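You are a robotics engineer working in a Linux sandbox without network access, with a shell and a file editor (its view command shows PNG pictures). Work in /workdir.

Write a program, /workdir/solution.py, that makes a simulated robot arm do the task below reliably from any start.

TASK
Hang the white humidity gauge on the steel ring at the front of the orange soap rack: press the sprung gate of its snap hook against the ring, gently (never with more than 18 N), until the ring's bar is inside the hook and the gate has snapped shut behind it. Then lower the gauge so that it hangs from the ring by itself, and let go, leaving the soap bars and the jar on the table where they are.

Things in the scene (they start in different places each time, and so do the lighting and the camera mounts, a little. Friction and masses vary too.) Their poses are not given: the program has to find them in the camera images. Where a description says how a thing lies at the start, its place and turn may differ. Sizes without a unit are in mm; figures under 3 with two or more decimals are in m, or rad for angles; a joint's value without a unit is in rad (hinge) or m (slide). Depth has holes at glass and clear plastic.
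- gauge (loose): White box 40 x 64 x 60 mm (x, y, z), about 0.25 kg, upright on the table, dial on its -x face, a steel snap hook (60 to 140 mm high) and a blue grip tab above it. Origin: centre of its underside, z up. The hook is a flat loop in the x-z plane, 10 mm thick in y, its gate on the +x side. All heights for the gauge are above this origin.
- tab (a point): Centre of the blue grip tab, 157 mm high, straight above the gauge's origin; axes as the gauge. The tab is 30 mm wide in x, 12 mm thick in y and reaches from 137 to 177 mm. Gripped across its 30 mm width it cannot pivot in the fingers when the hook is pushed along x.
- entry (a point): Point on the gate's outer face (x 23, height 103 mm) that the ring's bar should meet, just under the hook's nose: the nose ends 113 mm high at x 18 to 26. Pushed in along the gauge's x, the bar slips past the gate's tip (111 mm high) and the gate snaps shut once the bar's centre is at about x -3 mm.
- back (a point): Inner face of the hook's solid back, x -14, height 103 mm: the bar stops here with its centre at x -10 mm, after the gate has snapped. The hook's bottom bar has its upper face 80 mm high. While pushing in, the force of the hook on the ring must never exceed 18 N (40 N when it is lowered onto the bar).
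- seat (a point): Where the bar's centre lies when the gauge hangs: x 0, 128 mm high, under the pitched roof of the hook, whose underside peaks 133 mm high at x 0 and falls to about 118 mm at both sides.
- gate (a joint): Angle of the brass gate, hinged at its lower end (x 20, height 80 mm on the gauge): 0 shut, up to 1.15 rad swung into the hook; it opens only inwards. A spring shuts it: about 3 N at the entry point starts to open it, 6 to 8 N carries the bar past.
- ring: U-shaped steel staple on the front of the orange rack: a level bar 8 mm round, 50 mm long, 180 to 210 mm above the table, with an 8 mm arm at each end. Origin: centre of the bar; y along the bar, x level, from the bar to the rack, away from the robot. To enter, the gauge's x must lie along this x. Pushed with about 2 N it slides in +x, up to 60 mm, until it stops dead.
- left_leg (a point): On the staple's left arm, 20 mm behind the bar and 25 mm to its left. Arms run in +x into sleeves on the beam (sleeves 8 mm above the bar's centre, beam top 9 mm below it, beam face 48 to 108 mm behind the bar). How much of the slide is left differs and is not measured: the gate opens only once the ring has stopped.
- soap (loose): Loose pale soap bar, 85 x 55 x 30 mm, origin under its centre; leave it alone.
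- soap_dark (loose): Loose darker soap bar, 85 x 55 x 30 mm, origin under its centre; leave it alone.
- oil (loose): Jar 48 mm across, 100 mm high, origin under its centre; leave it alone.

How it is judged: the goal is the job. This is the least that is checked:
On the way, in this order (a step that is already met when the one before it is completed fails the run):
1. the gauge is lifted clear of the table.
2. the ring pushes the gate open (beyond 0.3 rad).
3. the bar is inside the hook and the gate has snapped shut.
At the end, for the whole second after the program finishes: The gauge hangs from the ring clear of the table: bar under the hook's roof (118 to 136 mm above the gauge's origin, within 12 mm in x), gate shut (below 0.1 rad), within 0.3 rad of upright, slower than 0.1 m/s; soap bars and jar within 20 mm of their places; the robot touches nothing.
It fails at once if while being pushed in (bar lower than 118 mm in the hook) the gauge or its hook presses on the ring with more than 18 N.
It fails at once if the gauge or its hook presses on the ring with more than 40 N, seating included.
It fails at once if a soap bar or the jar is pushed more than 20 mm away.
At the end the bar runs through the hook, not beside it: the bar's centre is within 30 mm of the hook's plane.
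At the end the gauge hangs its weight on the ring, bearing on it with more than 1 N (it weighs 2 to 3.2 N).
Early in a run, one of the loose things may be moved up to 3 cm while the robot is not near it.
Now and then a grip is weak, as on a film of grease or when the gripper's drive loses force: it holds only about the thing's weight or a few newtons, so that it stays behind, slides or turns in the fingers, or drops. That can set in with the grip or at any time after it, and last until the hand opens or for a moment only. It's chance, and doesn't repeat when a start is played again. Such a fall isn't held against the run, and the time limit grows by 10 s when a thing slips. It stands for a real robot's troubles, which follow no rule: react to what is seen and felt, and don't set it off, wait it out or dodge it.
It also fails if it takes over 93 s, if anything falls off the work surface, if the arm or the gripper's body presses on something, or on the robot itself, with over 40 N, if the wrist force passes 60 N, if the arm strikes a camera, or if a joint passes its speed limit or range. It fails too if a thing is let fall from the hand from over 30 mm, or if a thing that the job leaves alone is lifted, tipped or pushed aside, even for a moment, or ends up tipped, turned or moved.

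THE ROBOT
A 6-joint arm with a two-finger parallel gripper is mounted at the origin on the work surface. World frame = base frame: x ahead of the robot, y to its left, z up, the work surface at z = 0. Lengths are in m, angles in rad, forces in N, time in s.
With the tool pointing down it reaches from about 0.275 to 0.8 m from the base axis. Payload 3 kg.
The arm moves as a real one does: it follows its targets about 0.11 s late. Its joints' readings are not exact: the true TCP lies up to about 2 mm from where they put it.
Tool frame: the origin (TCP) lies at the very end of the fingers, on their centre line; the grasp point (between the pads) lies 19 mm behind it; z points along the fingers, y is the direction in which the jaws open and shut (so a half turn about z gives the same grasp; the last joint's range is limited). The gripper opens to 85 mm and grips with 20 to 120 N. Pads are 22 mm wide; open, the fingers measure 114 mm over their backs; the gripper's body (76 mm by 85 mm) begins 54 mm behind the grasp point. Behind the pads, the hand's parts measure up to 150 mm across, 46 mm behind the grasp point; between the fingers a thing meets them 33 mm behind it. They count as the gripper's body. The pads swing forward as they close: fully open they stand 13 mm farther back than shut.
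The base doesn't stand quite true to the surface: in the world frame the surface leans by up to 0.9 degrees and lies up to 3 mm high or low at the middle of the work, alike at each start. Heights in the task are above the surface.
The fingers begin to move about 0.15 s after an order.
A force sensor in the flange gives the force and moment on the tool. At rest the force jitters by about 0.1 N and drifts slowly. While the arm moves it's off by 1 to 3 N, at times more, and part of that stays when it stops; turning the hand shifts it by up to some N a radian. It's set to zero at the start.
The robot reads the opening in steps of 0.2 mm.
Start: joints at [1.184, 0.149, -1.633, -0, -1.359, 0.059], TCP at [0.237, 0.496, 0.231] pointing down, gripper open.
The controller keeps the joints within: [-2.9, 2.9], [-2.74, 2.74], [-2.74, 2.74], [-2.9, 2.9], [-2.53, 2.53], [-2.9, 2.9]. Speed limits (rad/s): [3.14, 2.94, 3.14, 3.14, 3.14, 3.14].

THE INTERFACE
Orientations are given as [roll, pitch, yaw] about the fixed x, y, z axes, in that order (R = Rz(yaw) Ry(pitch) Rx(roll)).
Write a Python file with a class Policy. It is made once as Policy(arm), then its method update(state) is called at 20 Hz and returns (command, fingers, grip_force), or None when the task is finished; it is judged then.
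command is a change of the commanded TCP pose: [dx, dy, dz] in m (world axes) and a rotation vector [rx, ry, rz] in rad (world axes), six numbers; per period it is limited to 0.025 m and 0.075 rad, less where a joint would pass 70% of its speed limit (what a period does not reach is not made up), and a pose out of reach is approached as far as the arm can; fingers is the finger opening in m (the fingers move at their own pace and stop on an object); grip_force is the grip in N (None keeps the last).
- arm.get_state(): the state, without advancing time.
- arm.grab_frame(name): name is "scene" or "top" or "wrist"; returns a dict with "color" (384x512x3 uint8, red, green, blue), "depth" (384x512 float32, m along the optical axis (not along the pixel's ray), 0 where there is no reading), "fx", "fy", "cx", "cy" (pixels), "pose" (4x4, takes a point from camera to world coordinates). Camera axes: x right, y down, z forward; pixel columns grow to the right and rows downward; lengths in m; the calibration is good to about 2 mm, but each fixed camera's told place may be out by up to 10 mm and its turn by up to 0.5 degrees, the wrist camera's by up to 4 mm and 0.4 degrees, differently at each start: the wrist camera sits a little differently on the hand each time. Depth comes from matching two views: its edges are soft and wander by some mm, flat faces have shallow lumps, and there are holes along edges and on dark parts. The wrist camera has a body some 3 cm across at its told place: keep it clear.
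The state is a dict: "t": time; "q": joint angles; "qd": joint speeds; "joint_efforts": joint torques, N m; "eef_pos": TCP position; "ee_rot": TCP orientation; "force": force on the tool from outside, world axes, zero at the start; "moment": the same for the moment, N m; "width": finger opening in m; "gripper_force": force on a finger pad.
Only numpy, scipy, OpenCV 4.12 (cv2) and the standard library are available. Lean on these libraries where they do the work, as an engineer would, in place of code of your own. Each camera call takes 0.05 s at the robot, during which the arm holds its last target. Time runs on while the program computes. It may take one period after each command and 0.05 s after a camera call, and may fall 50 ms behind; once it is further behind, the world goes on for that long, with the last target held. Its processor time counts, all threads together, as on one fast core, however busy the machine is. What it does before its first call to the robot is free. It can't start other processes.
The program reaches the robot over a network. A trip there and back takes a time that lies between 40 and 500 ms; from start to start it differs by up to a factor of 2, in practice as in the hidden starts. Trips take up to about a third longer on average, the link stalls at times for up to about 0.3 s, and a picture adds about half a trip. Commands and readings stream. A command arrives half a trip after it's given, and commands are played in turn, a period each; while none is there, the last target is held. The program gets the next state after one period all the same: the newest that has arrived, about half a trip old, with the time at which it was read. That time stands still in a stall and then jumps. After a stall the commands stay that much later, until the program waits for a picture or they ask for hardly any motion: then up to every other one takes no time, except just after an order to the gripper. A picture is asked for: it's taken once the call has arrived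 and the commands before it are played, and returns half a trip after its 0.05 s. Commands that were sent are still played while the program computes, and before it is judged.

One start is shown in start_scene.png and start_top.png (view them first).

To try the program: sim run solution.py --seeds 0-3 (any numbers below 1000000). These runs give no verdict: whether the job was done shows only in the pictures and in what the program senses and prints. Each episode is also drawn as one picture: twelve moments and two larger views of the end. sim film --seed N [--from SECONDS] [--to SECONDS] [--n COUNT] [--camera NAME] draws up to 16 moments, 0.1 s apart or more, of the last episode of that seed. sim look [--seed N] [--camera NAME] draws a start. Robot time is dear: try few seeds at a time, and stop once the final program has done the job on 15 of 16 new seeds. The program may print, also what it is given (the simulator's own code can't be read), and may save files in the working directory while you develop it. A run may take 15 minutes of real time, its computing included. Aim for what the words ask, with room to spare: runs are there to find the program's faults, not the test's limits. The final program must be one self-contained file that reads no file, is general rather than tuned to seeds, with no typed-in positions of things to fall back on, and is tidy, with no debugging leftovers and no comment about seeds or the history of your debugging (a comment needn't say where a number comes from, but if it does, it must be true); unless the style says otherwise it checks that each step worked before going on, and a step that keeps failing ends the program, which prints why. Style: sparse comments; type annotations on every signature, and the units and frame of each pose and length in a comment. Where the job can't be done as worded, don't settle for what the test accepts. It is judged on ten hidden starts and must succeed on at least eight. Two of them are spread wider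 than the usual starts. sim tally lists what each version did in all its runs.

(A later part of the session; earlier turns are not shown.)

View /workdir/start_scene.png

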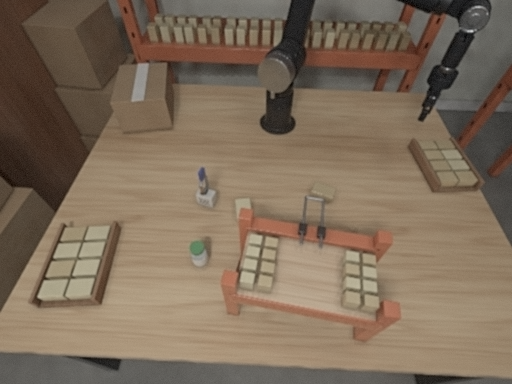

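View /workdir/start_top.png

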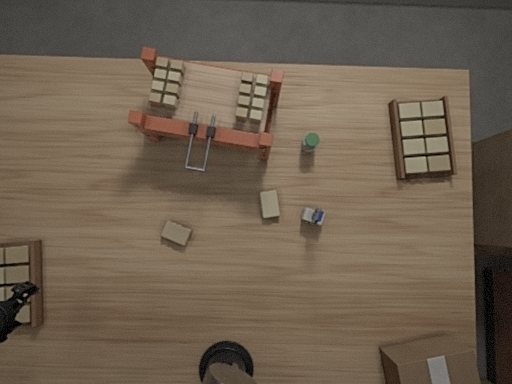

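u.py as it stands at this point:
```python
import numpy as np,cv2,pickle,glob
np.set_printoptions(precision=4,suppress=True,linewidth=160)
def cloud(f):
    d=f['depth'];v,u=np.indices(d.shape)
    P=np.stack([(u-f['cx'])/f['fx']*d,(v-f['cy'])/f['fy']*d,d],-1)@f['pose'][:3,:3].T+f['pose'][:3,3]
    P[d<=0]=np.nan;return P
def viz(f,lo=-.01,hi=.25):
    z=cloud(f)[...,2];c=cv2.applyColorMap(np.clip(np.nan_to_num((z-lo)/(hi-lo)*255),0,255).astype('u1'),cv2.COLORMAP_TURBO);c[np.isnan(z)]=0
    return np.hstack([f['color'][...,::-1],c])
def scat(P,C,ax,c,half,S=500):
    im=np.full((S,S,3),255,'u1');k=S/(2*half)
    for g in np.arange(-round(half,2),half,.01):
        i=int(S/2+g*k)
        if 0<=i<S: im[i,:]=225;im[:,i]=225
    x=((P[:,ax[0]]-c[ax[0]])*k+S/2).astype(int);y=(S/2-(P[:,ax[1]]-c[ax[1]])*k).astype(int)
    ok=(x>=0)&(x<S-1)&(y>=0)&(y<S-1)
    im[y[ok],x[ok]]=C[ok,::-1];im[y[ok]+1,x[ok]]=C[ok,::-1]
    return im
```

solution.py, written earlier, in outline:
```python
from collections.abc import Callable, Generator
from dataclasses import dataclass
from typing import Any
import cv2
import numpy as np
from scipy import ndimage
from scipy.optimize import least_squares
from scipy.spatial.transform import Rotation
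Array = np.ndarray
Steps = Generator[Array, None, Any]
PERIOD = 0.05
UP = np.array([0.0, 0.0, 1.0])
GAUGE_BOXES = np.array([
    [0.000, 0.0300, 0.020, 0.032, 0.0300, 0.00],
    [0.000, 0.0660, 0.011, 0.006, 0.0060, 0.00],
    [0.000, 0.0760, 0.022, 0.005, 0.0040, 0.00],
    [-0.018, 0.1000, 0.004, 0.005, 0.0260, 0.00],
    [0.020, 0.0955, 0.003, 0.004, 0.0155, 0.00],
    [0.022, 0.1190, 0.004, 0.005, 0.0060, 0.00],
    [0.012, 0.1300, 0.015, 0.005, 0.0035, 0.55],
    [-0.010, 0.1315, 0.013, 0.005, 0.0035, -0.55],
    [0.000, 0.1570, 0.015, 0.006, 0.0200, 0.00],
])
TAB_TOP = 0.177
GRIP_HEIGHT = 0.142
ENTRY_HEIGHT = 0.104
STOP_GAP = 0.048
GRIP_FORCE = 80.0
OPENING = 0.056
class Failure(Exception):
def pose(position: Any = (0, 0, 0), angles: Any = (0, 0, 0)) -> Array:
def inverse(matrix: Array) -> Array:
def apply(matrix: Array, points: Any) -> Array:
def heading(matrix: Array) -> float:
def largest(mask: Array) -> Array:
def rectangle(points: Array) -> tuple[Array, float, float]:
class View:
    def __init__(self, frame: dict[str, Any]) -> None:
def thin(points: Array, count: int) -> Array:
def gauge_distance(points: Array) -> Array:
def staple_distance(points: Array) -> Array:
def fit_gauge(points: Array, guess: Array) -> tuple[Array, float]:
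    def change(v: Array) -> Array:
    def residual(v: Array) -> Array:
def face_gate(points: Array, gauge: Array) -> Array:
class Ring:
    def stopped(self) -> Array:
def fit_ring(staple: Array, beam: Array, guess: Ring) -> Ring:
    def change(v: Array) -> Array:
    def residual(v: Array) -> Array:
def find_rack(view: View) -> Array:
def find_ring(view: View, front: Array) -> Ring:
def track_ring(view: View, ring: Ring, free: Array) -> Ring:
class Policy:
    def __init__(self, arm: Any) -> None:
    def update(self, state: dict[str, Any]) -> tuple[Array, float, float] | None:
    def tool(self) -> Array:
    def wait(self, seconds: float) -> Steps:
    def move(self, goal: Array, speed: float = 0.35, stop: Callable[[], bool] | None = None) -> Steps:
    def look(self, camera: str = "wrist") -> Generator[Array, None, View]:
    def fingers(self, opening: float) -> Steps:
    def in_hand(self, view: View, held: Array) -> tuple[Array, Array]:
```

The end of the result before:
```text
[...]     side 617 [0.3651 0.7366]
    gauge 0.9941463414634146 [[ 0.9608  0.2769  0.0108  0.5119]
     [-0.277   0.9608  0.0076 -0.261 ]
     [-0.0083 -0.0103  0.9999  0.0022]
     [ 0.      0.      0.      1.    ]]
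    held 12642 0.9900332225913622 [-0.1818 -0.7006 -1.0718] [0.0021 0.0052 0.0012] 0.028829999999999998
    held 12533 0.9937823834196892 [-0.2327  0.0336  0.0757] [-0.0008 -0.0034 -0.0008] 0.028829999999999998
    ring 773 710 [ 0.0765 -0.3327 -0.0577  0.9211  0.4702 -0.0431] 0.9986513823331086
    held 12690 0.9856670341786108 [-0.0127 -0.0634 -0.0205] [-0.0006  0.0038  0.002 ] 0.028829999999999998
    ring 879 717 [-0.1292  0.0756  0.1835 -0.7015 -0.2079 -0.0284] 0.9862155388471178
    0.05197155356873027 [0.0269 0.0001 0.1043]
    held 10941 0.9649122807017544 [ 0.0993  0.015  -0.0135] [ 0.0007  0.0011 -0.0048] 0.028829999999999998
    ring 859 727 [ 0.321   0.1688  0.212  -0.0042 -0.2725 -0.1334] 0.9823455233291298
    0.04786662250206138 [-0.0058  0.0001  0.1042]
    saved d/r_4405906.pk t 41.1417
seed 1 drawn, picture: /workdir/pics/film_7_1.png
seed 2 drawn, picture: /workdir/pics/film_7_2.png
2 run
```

```bash
cd /workdir; cat > tr.py <<'E'
from u import *
import sys
from scipy.spatial.transform import Rotation as Ro
log,fr,v=pickle.load(open(sys.argv[1],'rb'));t0,t1,k=map(float,sys.argv[2:5])
R=v['ring']['bar'];H=v['held']
for s in log[::int(k)]:
    if t0<=s['t']<=t1:
        T=np.eye(4);T[:3,:3]=Ro.from_euler('xyz',s['ee_rot']).as_matrix();T[:3,3]=s['eef_pos']
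        b=lambda T:np.round((np.linalg.inv(T@H)@R[:,3])[:3]*1e3,1)
        print('%.2f'%s['t'],b(s['target']),b(T),np.round(s['force']@R[:3,:3],1),round(s['width']*1e3,1),round(s['gripper_force'],1))
E
python3 tr.py d/r_4405906.pk 11 42 4
python3 -c "
from u import *
log,fr,v=pickle.load(open('d/r_4405906.pk','rb'))
cv2.imwrite('m.png',np.vstack([np.hstack([viz(f,0,.3) for f in fr[i:i+2]]) for i in (-6,-4,-2)]))"
```

View /workdir/pics/film_7_2.png

View /workdir/m.png

```text
11.02 [-100.5  251.3  203.7] [-100.9  250.8  203.4] [-1.2  1.  13.6] 28.8 80.4
11.22 [-100.5  251.3  199.3] [-100.9  250.8  203.4] [-1.1  1.3 13.6] 28.8 80.4
11.41 [-100.3  251.4  185.7] [-100.9  250.8  203.4] [-1.1  1.1 13.7] 28.8 80.4
11.62 [-100.2  251.5  183.7] [-100.8  250.8  203.3] [ 0.9  0.3 11.5] 28.8 80.0
11.82 [-100.2  251.5  183.1] [-97.6 250.5 192.7] [-2.5  0.3 -2.9] 28.8 79.0
12.45 [-100.   251.6  168.8] [-100.3  251.   183.7] [-1.8  0.3 -3.6] 28.8 79.0
12.65 [-99.6 251.9 136. ] [-100.2  251.   182.6] [-2.4 -0.1 -3.7] 28.8 79.0
12.85 [-99.1 252.3 100.2] [-100.   251.1  168.8] [-2.3  0.9 -3.1] 28.8 79.0
13.04 [-98.8 252.4  81.1] [-99.8 251.5 138.9] [-1.8  0.6 -3.8] 28.8 79.0
13.25 [-94.8 253.8  78.7] [-99.8 252.1 101.2] [-2.3  1.6 -1.8] 28.8 79.0
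13.45 [-62.6 262.6  78.6] [-99.3 252.4  81.6] [-3.2  0.5 -2.8] 28.8 79.0
13.65 [ -0.7 272.   78.4] [-96.  253.4  77.2] [-0.4  0.6 -2.9] 28.8 79.0
13.85 [ 56.9 272.2  78. ] [-62.7 261.4  76.7] [-1.4 -0.2 -3.3] 28.8 79.0
14.05 [ 82.  269.7  77.8] [ -2.6 271.3  77. ] [-1.3  0.6 -3.2] 28.8 79.0
14.24 [ 83.  263.9  77.8] [ 52.9 272.3  76.3] [-3.3  0.1 -3.4] 28.8 79.0
14.45 [ 83.  239.   77.9] [ 81.  269.7  75.8] [-2.7  0.2 -3.3] 28.8 79.0
14.65 [ 82.9 199.7  77.9] [ 83.6 266.8  77.5] [-1.9 -1.1 -2.7] 28.8 79.1
14.85 [ 82.8 159.9  77.9] [ 82.8 242.8  78. ] [-2.   0.  -3.6] 28.8 79.1
15.05 [ 82.7 120.   77.9] [ 81.4 204.3  77.5] [-2.   0.5 -2.8] 28.8 79.1
15.25 [82.6 80.1 78. ] [ 80.3 164.5  77.1] [-2.9  0.4 -4. ] 28.8 79.1
15.45 [82.5 40.2 78. ] [ 80.1 124.4  76.8] [-2.9 -0.6 -2.1] 28.8 79.1
15.65 [82.4 10.3 78. ] [79.9 84.3 76.5] [-2.3  0.4 -3.3] 28.8 79.1
15.85 [82.4  0.4 78. ] [79.8 44.4 76.3] [-2.4  0.6 -2.2] 28.8 79.1
16.05 [77.7  0.2 83.9] [79.8 13.1 76.2] [-2.4  0.5 -2.9] 28.8 79.1
16.26 [66.7 -0.1 98. ] [81.3  0.8 76.6] [-1.9 -0.3 -3.9] 28.8 79.1
16.45 [ 62.1  -0.2 103.9] [79.3  0.3 79.7] [-2.9  0.3 -2.6] 28.8 79.1
16.65 [ 62.1  -0.2 103.9] [67.4 -0.8 95.4] [-1.4 -0.2 -2.9] 28.8 79.1
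17.28 [ 60.1  -0.1 104.1] [ 62.4  -1.2 104.1] [-2.9 -0.2 -3.2] 28.8 79.1
17.48 [ 56.8   0.  104.4] [ 62.3  -0.5 104. ] [-2.8  0.3 -3.4] 28.8 79.1
17.68 [ 56.8   0.  104.4] [ 61.5  -0.7 106. ] [-3.2  0.2 -3.8] 28.8 79.1
17.88 [ 56.8   0.  104.4] [ 56.4  -1.6 104.9] [-2.7  0.1 -3.3] 28.8 79.1
18.08 [ 56.8   0.  104.4] [ 56.6  -1.6 104.6] [-2.3  0.2 -2.9] 28.8 79.1
18.28 [ 56.8   0.  104.4] [ 56.6  -0.3 104.3] [-2.1  0.9 -2.4] 28.8 79.1
18.48 [ 56.8   0.  104.4] [ 56.6   0.3 104.2] [-2.6  1.  -2.6] 28.8 79.1
18.68 [ 53.5   0.  104.4] [ 56.6   0.4 104.2] [-2.5  0.9 -3.1] 28.8 79.1
18.88 [ 48.6   0.  104.4] [ 56.6   0.4 104.1] [-2.6  1.1 -3.2] 28.8 79.1
18.97 [ 43.7   0.1 104.4] [ 56.    0.4 103.3] [-2.9  1.5 -3.5] 28.8 79.1
19.28 [ 38.8   0.1 104.4] [ 50.6  -0.1 103.8] [-2.4  0.5 -2.9] 28.8 79.1
19.48 [ 33.8   0.1 104.3] [ 48.2  -0.1 103.8] [-5.   0.7 -3.6] 28.8 79.1
19.68 [ 28.9   0.1 104.3] [ 42.9  -0.1 104. ] [-4.8 -0.6 -3.1] 28.8 79.2
19.88 [ 26.9   0.1 104.3] [ 37.4  -0.1 103.9] [-5.1 -0.2 -3.1] 28.8 79.2
20.08 [ 26.9   0.1 104.3] [ 32.3  -0.2 103.9] [-5.2 -0.7 -3.6] 28.8 79.2
20.78 [ 25.7   0.1 104.3] [ 26.8  -0.2 103.9] [-4.8 -0.1 -3.5] 28.8 79.2
20.98 [ 24.1   0.1 104.3] [ 26.8  -0.2 103.9] [-4.6 -0.2 -3.4] 28.8 79.2
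21.18 [ 22.5   0.1 104.2] [ 25.9  -0.3 103.4] [-5.2 -0.1 -3.5] 28.8 79.2
21.38 [ 20.9   0.1 104.2] [ 23.9  -0.4 103.6] [-4.3  0.1 -3.3] 28.8 79.2
21.58 [ 19.3   0.1 104.2] [ 22.6  -0.3 103.7] [-6.1  0.7 -3.3] 28.8 79.1
21.78 [ 17.7   0.1 104.1] [ 21.3   0.  103.9] [-6.   0.3 -3.5] 28.8 79.1
21.98 [ 16.1   0.1 104.1] [ 19.6  -0.  103.9] [-6.1 -1.1 -4.6] 28.8 79.0
22.18 [ 14.5   0.1 104.1] [ 17.9  -0.1 103.8] [-7.  -0.1 -4.2] 28.8 79.0
22.38 [ 12.9   0.1 104.1] [ 16.2  -0.2 103.6] [-6.4 -0.8 -3.4] 28.8 79.1
22.58 [ 11.3   0.1 104.1] [ 14.7  -0.3 103.6] [-7.9 -1.3 -4.4] 28.8 79.1
22.78 [  9.6   0.1 104.1] [ 13.   -0.3 103.7] [-8.6 -0.2 -3.9] 28.8 79.1
22.98 [  8.    0.1 104. ] [ 11.7  -0.3 103.7] [-8.1  0.4 -4.3] 28.8 79.1
23.18 [  6.4   0.1 104. ] [  9.9  -0.3 103.8] [-8.2  0.1 -4.4] 28.8 79.1
23.38 [  4.8   0.  104. ] [  8.4  -0.3 103.9] [-8.5  0.6 -4.9] 28.8 79.1
23.58 [  3.2   0.  104. ] [  6.8  -0.3 103.9] [-8.5 -0.2 -5.1] 28.8 79.1
23.78 [  1.6   0.  104. ] [  5.2  -0.4 103.9] [-8.9 -0.2 -5.3] 28.8 79.1
23.98 [  0.   0. 104.] [  3.6  -0.4 104. ] [-8.2  0.3 -5.7] 28.8 79.1
24.18 [ -1.6   0.  104. ] [  2.   -0.4 104. ] [-7.1  0.7 -5.9] 28.8 79.2
24.38 [ -3.2   0.  104. ] [  0.4  -0.4 104. ] [-7.5 -0.2 -6.4] 28.8 79.2
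24.58 [ -4.   0. 104.] [ -1.1  -0.4 103.9] [-7.3 -0.4 -6.5] 28.8 79.2
24.78 [ -4.4   0.  104. ] [ -2.9  -0.4 103.6] [-7.7 -0.3 -6.8] 28.8 79.2
24.98 [ -4.8   0.  104. ] [ -4.1  -0.4 103.6] [-7.  -0.7 -6.7] 28.8 79.2
25.18 [ -5.2   0.  104. ] [ -4.4  -0.4 103.5] [-6.6 -0.2 -7.4] 28.8 79.2
25.38 [ -5.6   0.  104. ] [ -4.8  -0.4 103.5] [-6.8 -0.4 -7.8] 28.8 79.2
25.58 [ -6.   0. 104.] [ -5.2  -0.4 103.5] [-6.7 -0.1 -7.4] 28.8 79.2
25.78 [ -6.3   0.  104. ] [ -5.6  -0.4 103.5] [-6.4  0.1 -7.8] 28.8 79.3
25.98 [ -6.7   0.  104. ] [ -6.   -0.4 103.5] [-5.8 -0.1 -8. ] 28.8 79.3
26.18 [ -7.1   0.  104. ] [ -6.4  -0.4 103.5] [-5.6 -0.5 -8.1] 28.8 79.3
26.38 [ -7.5   0.  104. ] [ -6.8  -0.4 103.5] [-5.4 -0.8 -9.2] 28.8 79.3
26.59 [ -7.9   0.  104. ] [ -7.3  -0.4 103.5] [-5.  -1.  -9.6] 28.8 79.4
26.78 [ -8.3   0.  104. ] [ -7.6  -0.4 103.5] [-4.7 -1.5 -9.8] 28.8 79.4
26.98 [ -8.7   0.  104. ] [ -8.8  -0.  103.5] [ -2.4  -0.7 -11.4] 28.8 79.5
27.18 [ -9.1  -0.  104. ] [ -9.6  -0.1 102.9] [-2.4  0.1 -3.3] 28.8 80.9
27.38 [ -9.5  -0.  104. ] [-10.2  -0.1 102.3] [-3.2 -0.4 -3.4] 28.8 80.9
27.58 [ -9.9  -0.  104. ] [-10.   -0.1 103.4] [-2.6 -0.4 -3.4] 28.8 80.9
27.78 [-10.3  -0.  104. ] [-10.2  -0.1 103.6] [-2.3 -0.1 -2.6] 28.8 80.9
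27.98 [-10.7  -0.  104. ] [-10.2  -0.1 103.3] [-2.3  0.3 -3.2] 28.8 80.9
28.18 [-11.1  -0.  104. ] [-10.5   0.2 103.4] [-2.3  0.3 -2.8] 28.8 80.9
28.39 [-11.5  -0.  104. ] [-10.9   0.4 103.4] [-2.4  0.2 -2.8] 28.8 80.9
28.58 [-11.9  -0.  104. ] [-11.3   0.4 103.4] [-1.9 -0.1 -3. ] 28.8 80.9
28.78 [-12.3  -0.  104. ] [-11.7   0.4 103.4] [-1.7 -0.2 -2.7] 28.8 80.9
28.98 [-12.7  -0.  104. ] [-12.    0.3 103.4] [-1.7  0.3 -2.5] 28.8 80.9
29.18 [-13.1  -0.  104. ] [-12.    0.3 103.4] [-2.1 -0.4 -2.7] 28.8 80.9
29.38 [-13.5  -0.  104. ] [-12.4   0.3 103.4] [-2.7 -0.4 -3.1] 28.8 80.9
29.58 [-13.9  -0.  104. ] [-12.8   0.3 103.4] [-3.   0.  -2.7] 28.8 80.9
29.78 [-14.3  -0.  104. ] [-13.2   0.3 103.4] [-4.4 -0.2 -2.5] 28.8 80.9
29.98 [-14.7  -0.  104. ] [-13.5   0.2 103.5] [-5.  -0.8 -3. ] 28.8 81.0
30.18 [-15.1  -0.  104. ] [-13.9   0.2 103.5] [-4.9 -0.2 -3.4] 28.8 81.0
30.38 [-15.5  -0.  104. ] [-14.3   0.2 103.5] [-6.1 -0.3 -3. ] 28.8 80.9
30.58 [-15.9  -0.  104. ] [-14.5   0.2 103.6] [-9.7 -0.3 -1.4] 28.8 81.1
30.78 [-15.3  -0.  104. ] [-14.6   0.1 103.8] [-13.1  -0.2  -0.8] 28.8 81.3
30.98 [-11.6  -0.  104. ] [-14.6   0.1 104. ] [-14.1  -0.6  -0.8] 28.8 81.4
31.18 [-10.   0. 104.] [-14.7   0.1 104. ] [-14.2  -0.6  -0.5] 28.8 81.4
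31.38 [-10.   0. 104.] [-14.6   0.1 103.9] [-12.   -0.5  -2.8] 28.8 81.2
32.05 [ -9.2  -0.  106.5] [-10.3  -0.1 103.4] [-2.4  0.7 -3.5] 28.8 81.1
32.25 [ -8.   -0.  110.2] [-10.1  -0.  103.5] [-2.4  0.6 -3.5] 28.8 81.1
32.45 [ -6.8  -0.1 113.8] [ -9.4   0.  105.8] [-3.3  0.3 -2.7] 28.8 81.1
32.65 [ -5.6  -0.1 117.5] [ -8.1   0.1 109.6] [-2.7  0.1 -3.1] 28.8 81.1
32.85 [ -4.4  -0.1 121.1] [ -7.1   0.2 112.6] [-2.3  0.8 -2.6] 28.8 81.1
33.06 [ -4.2  -0.2 121.8] [ -5.8  -0.7 116.4] [-2.3 -0.1 -2. ] 28.8 81.1
33.25 [ -4.2  -0.2 121.8] [ -4.7  -0.9 119.9] [-2.8 -0.9 -2.9] 28.8 81.1
33.45 [ -4.2  -0.2 121.8] [ -4.2  -0.9 121.3] [-2.3  0.  -3.3] 28.8 81.1
33.65 [ -4.2  -0.2 121.8] [ -4.2  -0.9 121.3] [-2.4  0.2 -3. ] 28.8 81.1
33.85 [ -4.2  -0.2 121.8] [ -4.3  -0.3 121.2] [-2.4  0.8 -3.1] 28.8 81.1
34.05 [ -4.2  -0.2 121.9] [ -4.3  -0.4 121.2] [-2.3  0.6 -3.2] 28.8 81.1
34.25 [ -4.2  -0.2 122.3] [ -4.3  -0.4 121.2] [-2.2  0.5 -3.1] 28.8 81.1
34.45 [ -4.2  -0.2 122.7] [ -4.3  -0.4 121.2] [-2.2  0.7 -3.3] 28.8 81.1
34.65 [ -4.2  -0.2 123.1] [ -4.4  -0.4 121.2] [-2.4  0.4 -3.3] 28.8 81.1
34.84 [ -4.2  -0.2 123.5] [ -4.3  -0.4 121.8] [-2.7 -0.2 -3. ] 28.8 81.1
35.05 [ -4.2  -0.2 123.9] [ -4.3  -0.4 122.2] [-2.4 -0.4 -3.2] 28.8 81.1
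35.25 [ -4.2  -0.2 124.3] [ -4.4  -0.4 122.4] [-2.1  0.1 -3.3] 28.8 81.1
35.45 [ -4.2  -0.2 124.6] [ -4.2  -0.3 122.7] [-2.4 -0.3 -3.3] 28.8 81.1
35.65 [ -4.2  -0.2 125. ] [ -4.5  -0.4 122.9] [-1.7  0.1 -3. ] 28.8 81.1
35.85 [ -4.2  -0.2 125.4] [ -4.2  -0.3 123.2] [-1.4  0.1 -3. ] 28.8 81.1
36.05 [ -4.2  -0.2 125.8] [ -4.6  -0.4 123.5] [-1.8  0.1 -3.2] 28.8 81.1
36.25 [ -4.2  -0.2 126.2] [ -4.3  -0.4 123.8] [-2.   0.6 -3.1] 28.8 81.1
36.45 [ -4.2  -0.2 126.6] [ -4.5  -0.4 125. ] [-3.3 -0.1 -2.9] 28.8 81.1
36.65 [ -4.2  -0.2 127. ] [ -4.2  -0.4 125.7] [-2.9 -0.5 -3. ] 28.8 81.1
36.85 [ -4.2  -0.2 127.4] [ -4.5  -0.4 126.1] [-2.1  0.1 -2.9] 28.8 81.1
37.05 [ -4.2  -0.2 127.8] [ -4.2  -0.4 126.5] [-2.2  0.2 -2.5] 28.8 81.1
37.24 [ -4.2  -0.2 128.2] [ -4.4  -0.4 126.8] [-1.9  0.8 -2.9] 28.8 81.1
37.45 [ -4.2  -0.2 128.6] [ -4.3  -0.4 127.3] [-2.2  1.1 -2.6] 28.8 81.1
37.65 [ -4.2  -0.2 129. ] [ -4.3  -0.4 127.7] [-1.8  0.4 -2.5] 28.8 81.1
37.85 [ -4.2  -0.2 129.4] [ -4.3  -0.4 128. ] [-1.7  0.2 -2.1] 28.8 81.1
38.05 [ -4.2  -0.2 129.8] [ -4.4  -0.4 128.4] [-1.7  0.3 -2.7] 28.8 81.1
38.25 [ -4.2  -0.2 130.2] [ -4.5  -0.4 128.5] [-2.   0.2 -0.5] 28.8 81.2
38.46 [ -4.2  -0.2 130.4] [ -4.5  -0.4 128.6] [-3.6  0.1  7.2] 28.8 81.9
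38.65 [ -4.2  -0.2 130.4] [ -4.5  -0.4 128.6] [-3.7  0.1  6.9] 28.8 81.9
38.85 [ -4.2  -0.2 130.4] [ -4.6  -0.4 129. ] [-2.4 -0.3  1.1] 33.5 0.0
39.05 [ -4.2  -0.2 130.4] [ -4.4  -0.4 130.3] [-1.9  0.5  0.1] 56.0 0.0
39.25 [ -4.2  -0.2 130.4] [ -4.4  -0.4 130.3] [-2.   0.5  0.2] 56.0 0.0
39.45 [ -4.2  -0.2 130.4] [ -4.4  -0.4 130.3] [-2.1  0.4  0.3] 56.0 0.0
39.65 [ -4.2  -0.2 130.4] [ -4.4  -0.4 130.3] [-2.1  0.6  0.3] 56.0 0.0
39.86 [ -4.2  -0.2 130.4] [ -4.4  -0.4 130.3] [-2.4  0.5  0. ] 56.0 0.0
40.05 [ -4.2  -0.2 128.5] [ -4.4  -0.4 130.3] [-2.4  0.4  0.1] 56.0 0.0
40.25 [ -4.   -0.2 114.2] [ -4.4  -0.4 130.3] [-1.9  0.1  0.1] 56.0 0.0
40.46 [-3.9 -0.1 95.8] [ -4.4  -0.4 130.3] [-1.6  0.4  0. ] 56.0 0.0
40.65 [-3.8 -0.1 77.8] [ -1.8  -0.1 121.7] [-2.2  0.7 -1. ] 56.0 0.0
40.85 [-3.7 -0.1 70.4] [-3.8 -0.3 99.4] [-2.4  0.2 -0.7] 56.0 0.0
41.05 [-3.7 -0.1 70.4] [-4.  -0.2 79.9] [-2.6  0.1 -1. ] 56.0 0.0
Traceback (most recent call last):
  File "<string>", line 4, in <module>
    cv2.imwrite('m.png',np.vstack([np.hstack([viz(f,0,.3) for f in fr[i:i+2]]) for i in (-6,-4,-2)]))
                                   ~~~~~~~~~^^^^^^^^^^^^^^^^^^^^^^^^^^^^^^^^^^
ValueError: need at least one array to concatenate
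```

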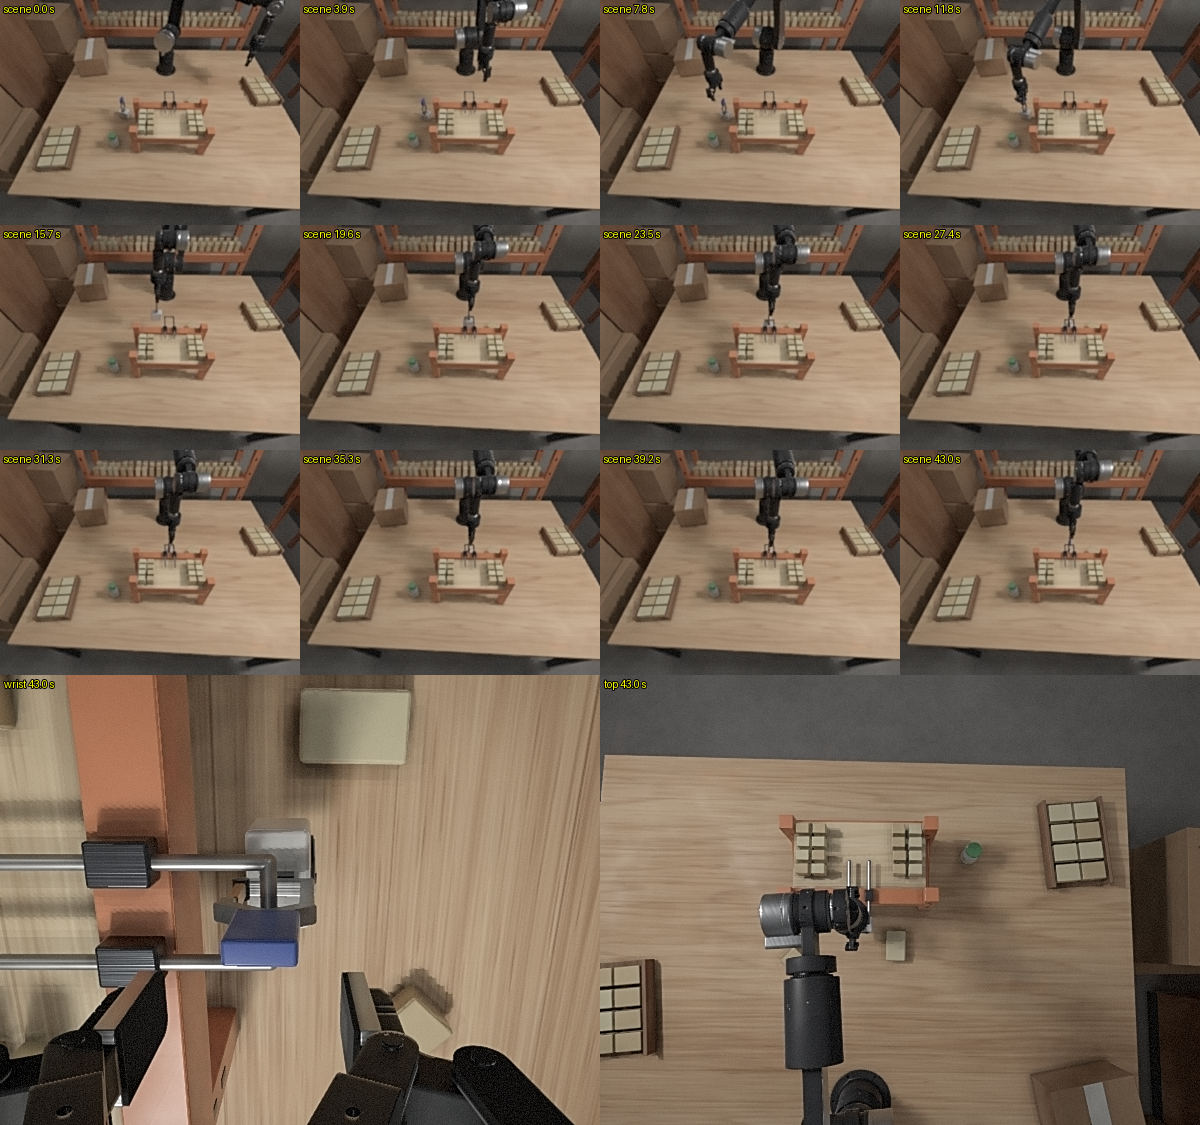

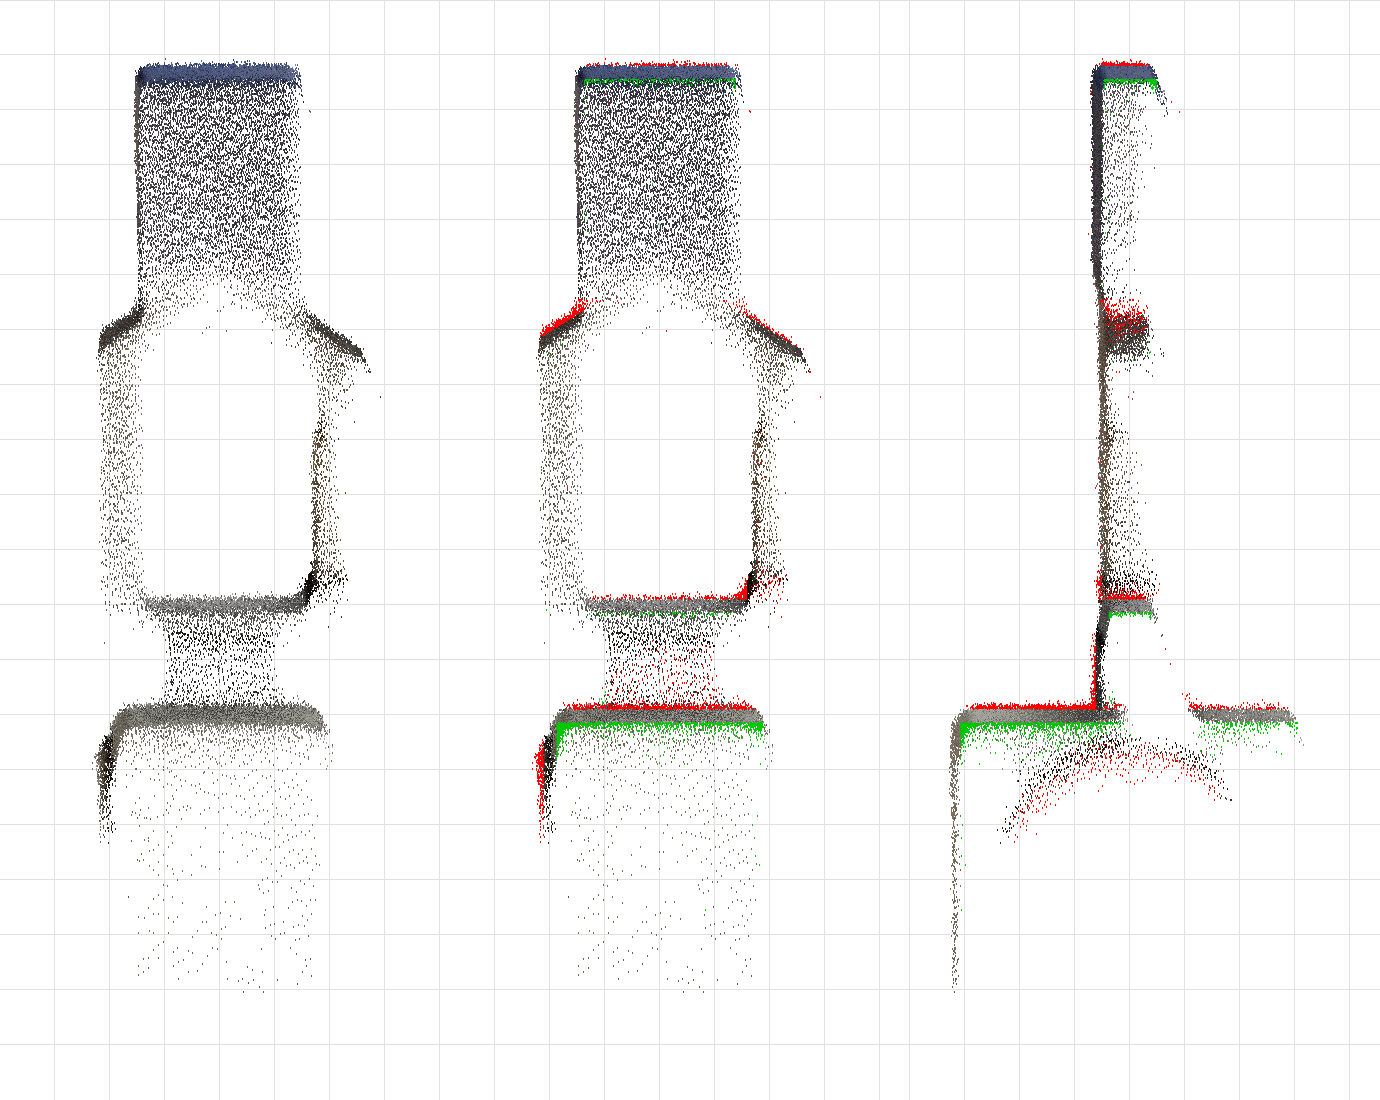

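```bash
cd /workdir; python3 -c "
from u import *
log,fr,v=pickle.load(open('d/r_4405906.pk','rb'))
fr=fr[-6:]
cv2.imwrite('m.png',np.vstack([np.hstack([viz(f,0,.3) for f in fr[i:i+2]]) for i in (0,2,4)]))
import solution as S
for f in fr:
  V=S.View(f);h=cv2.cvtColor(f['color'],cv2.COLOR_RGB2HSV);print(V.orange.sum(),np.percentile(h[V.orange],[5,50,95],axis=0).ravel())
"; python3 tr.py d/r_4255887.pk 22 33 5
```

View /workdir/m.png

```text
6830 [  7. 125.   6.  10. 148. 103.  10. 255. 119.]
3814 [  0. 122.   3.  10. 149. 102.  10. 255. 131.]
12502 [  9. 118.  10.  10. 142. 101.  10. 167. 117.]
19083 [  9. 114.  29.  10. 131. 115.  10. 169. 174.]
20549 [  9. 111.  41.  10. 127. 170.  10. 157. 189.]
16931 [  9.  113.   37.   10.  128.  160.   10.  166.5 180. ]
22.06 [ 25.2   0.1 104.1] [ 26.9  -0.2 103.8] [-6.4  5.5 -2.1] 28.8 79.1
22.32 [ 23.2   0.1 104.1] [ 25.6  -0.3 103. ] [-6.2  4.7 -2.3] 28.8 79.0
22.57 [ 21.2   0.1 104.1] [ 23.9  -0.3 103.5] [-6.2  5.6 -1.6] 28.8 79.0
22.81 [ 19.1   0.1 104.1] [ 21.9  -0.4 103.7] [-6.8  5.2 -1.7] 28.8 79.1
23.06 [ 17.1   0.1 104.1] [ 20.3  -0.4 103.7] [-7.8  5.8 -2.1] 28.8 79.1
23.32 [ 15.1   0.  104. ] [ 18.   -0.5 103.7] [-8.3  4.3 -2.6] 28.8 79.1
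23.56 [ 13.1   0.  104. ] [ 15.9  -0.6 103.6] [-8.7  5.6 -3.1] 28.8 79.2
23.81 [ 11.1   0.  104. ] [ 14.2  -0.  103.7] [-8.9  5.3 -3.5] 28.8 79.2
24.06 [  9.1   0.  104. ] [ 12.    0.  103.7] [-9.7  5.2 -4.7] 28.8 79.1
24.31 [  7.1   0.  104. ] [ 10.3   0.  103.8] [-10.    5.4  -4.1] 28.8 79.1
24.56 [  5.1   0.  104. ] [  8.2  -0.  103.9] [-9.6  5.4 -4.8] 28.8 79.1
24.81 [  3.1   0.  104. ] [  6.3  -0.  104. ] [-9.5  5.3 -4.9] 28.8 79.1
25.06 [  1.1   0.  104. ] [  4.3  -0.1 104.1] [-9.4  5.3 -5.9] 28.8 79.1
25.31 [ -0.9  -0.  104. ] [  2.1  -0.1 104.1] [-8.8  5.2 -5.2] 28.8 79.1
25.56 [ -2.9  -0.  104. ] [  0.4  -0.1 104.2] [-9.   5.2 -6.5] 28.8 79.1
25.81 [ -4.5  -0.  104. ] [ -1.9  -0.2 104.2] [-8.9  5.7 -6.1] 28.8 79.2
26.07 [ -4.9  -0.  104. ] [ -4.    0.2 103.7] [-8.5  4.7 -7. ] 28.8 79.2
26.32 [ -5.4  -0.  104. ] [ -4.7   0.3 103.5] [-8.7  4.9 -7.2] 28.8 79.2
26.56 [ -5.8  -0.  104. ] [ -5.4   0.3 103.5] [-8.7  4.8 -7.8] 28.8 79.2
26.81 [ -6.3  -0.  104. ] [ -6.    0.3 103.5] [-8.2  4.4 -7.3] 28.8 79.2
27.07 [ -6.8  -0.  104. ] [ -6.3   0.3 103.5] [-7.5  4.7 -8. ] 28.8 79.4
27.31 [ -7.3  -0.  104. ] [ -6.8   0.3 103.5] [-7.5  4.6 -8.8] 28.8 79.4
27.57 [ -7.8  -0.  104. ] [ -7.4   0.3 103.5] [-7.   5.2 -9.3] 28.8 79.3
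27.81 [ -8.3  -0.  104. ] [ -8.1   0.3 103.5] [-5.7  5.5 -9.1] 28.8 79.4
28.07 [ -8.8  -0.  104. ] [ -8.7   0.2 103.5] [ -3.8   5.1 -10.5] 28.8 79.5
28.32 [ -9.3  -0.  104. ] [ -8.8   0.2 103.5] [ -3.3   4.8 -10.8] 28.8 79.5
28.57 [ -9.8  -0.  104. ] [ -9.4   0.2 103.5] [ -2.    4.5 -12.5] 28.8 79.5
28.81 [-10.3  -0.  104. ] [-10.5   0.6 102.1] [-3.9  4.9 -3.5] 28.8 80.8
29.07 [-10.8  -0.  104. ] [-10.3   0.7 103.6] [-2.9  5.8 -2.8] 28.8 80.8
29.31 [-11.3  -0.  104. ] [-10.7   0.6 103.2] [-3.8  5.6 -2.7] 28.8 80.8
29.56 [-11.8  -0.  104. ] [-11.2   0.6 103.4] [-3.1  5.6 -2.5] 28.8 80.8
29.81 [-12.3  -0.  104. ] [-11.8   0.6 103.4] [-4.3  5.2 -2.8] 28.8 80.8
30.06 [-12.8  -0.  104. ] [-12.4   0.6 103.4] [-4.3  5.1 -2.4] 28.8 80.8
30.31 [-13.3   0.  104. ] [-12.6  -0.2 103.4] [-4.2  5.8 -3. ] 28.8 80.8
30.56 [-13.8   0.  104. ] [-13.2  -0.2 103.4] [-3.3  6.  -2.8] 28.8 80.8
30.82 [-14.3   0.  104. ] [-13.6  -0.7 103.6] [-4.5  5.2 -2.7] 28.8 80.8
31.06 [-14.8   0.  104. ] [-13.9  -0.8 103.6] [-5.7  5.1 -3.1] 28.8 80.8
31.32 [-15.3   0.  104. ] [-14.4  -0.8 103.6] [-7.8  5.1 -2.2] 28.8 80.9
31.57 [-15.8   0.  104. ] [-14.5  -0.8 103.6] [-10.4   4.7  -2. ] 28.8 81.0
31.81 [-16.3   0.  104. ] [-14.6  -0.8 103.7] [-12.2   5.1  -1.5] 28.8 81.2
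32.07 [-15.7   0.  104. ] [-14.7  -0.8 103.7] [-13.6   5.2  -0.4] 28.8 81.3
32.31 [-11.2  -0.  104. ] [-14.7  -0.8 103.7] [-14.5   5.2  -0.4] 28.8 81.4
32.57 [-10.5  -0.  104. ] [-14.3  -0.8 104.3] [-5.4  5.  -3. ] 28.8 81.0
```

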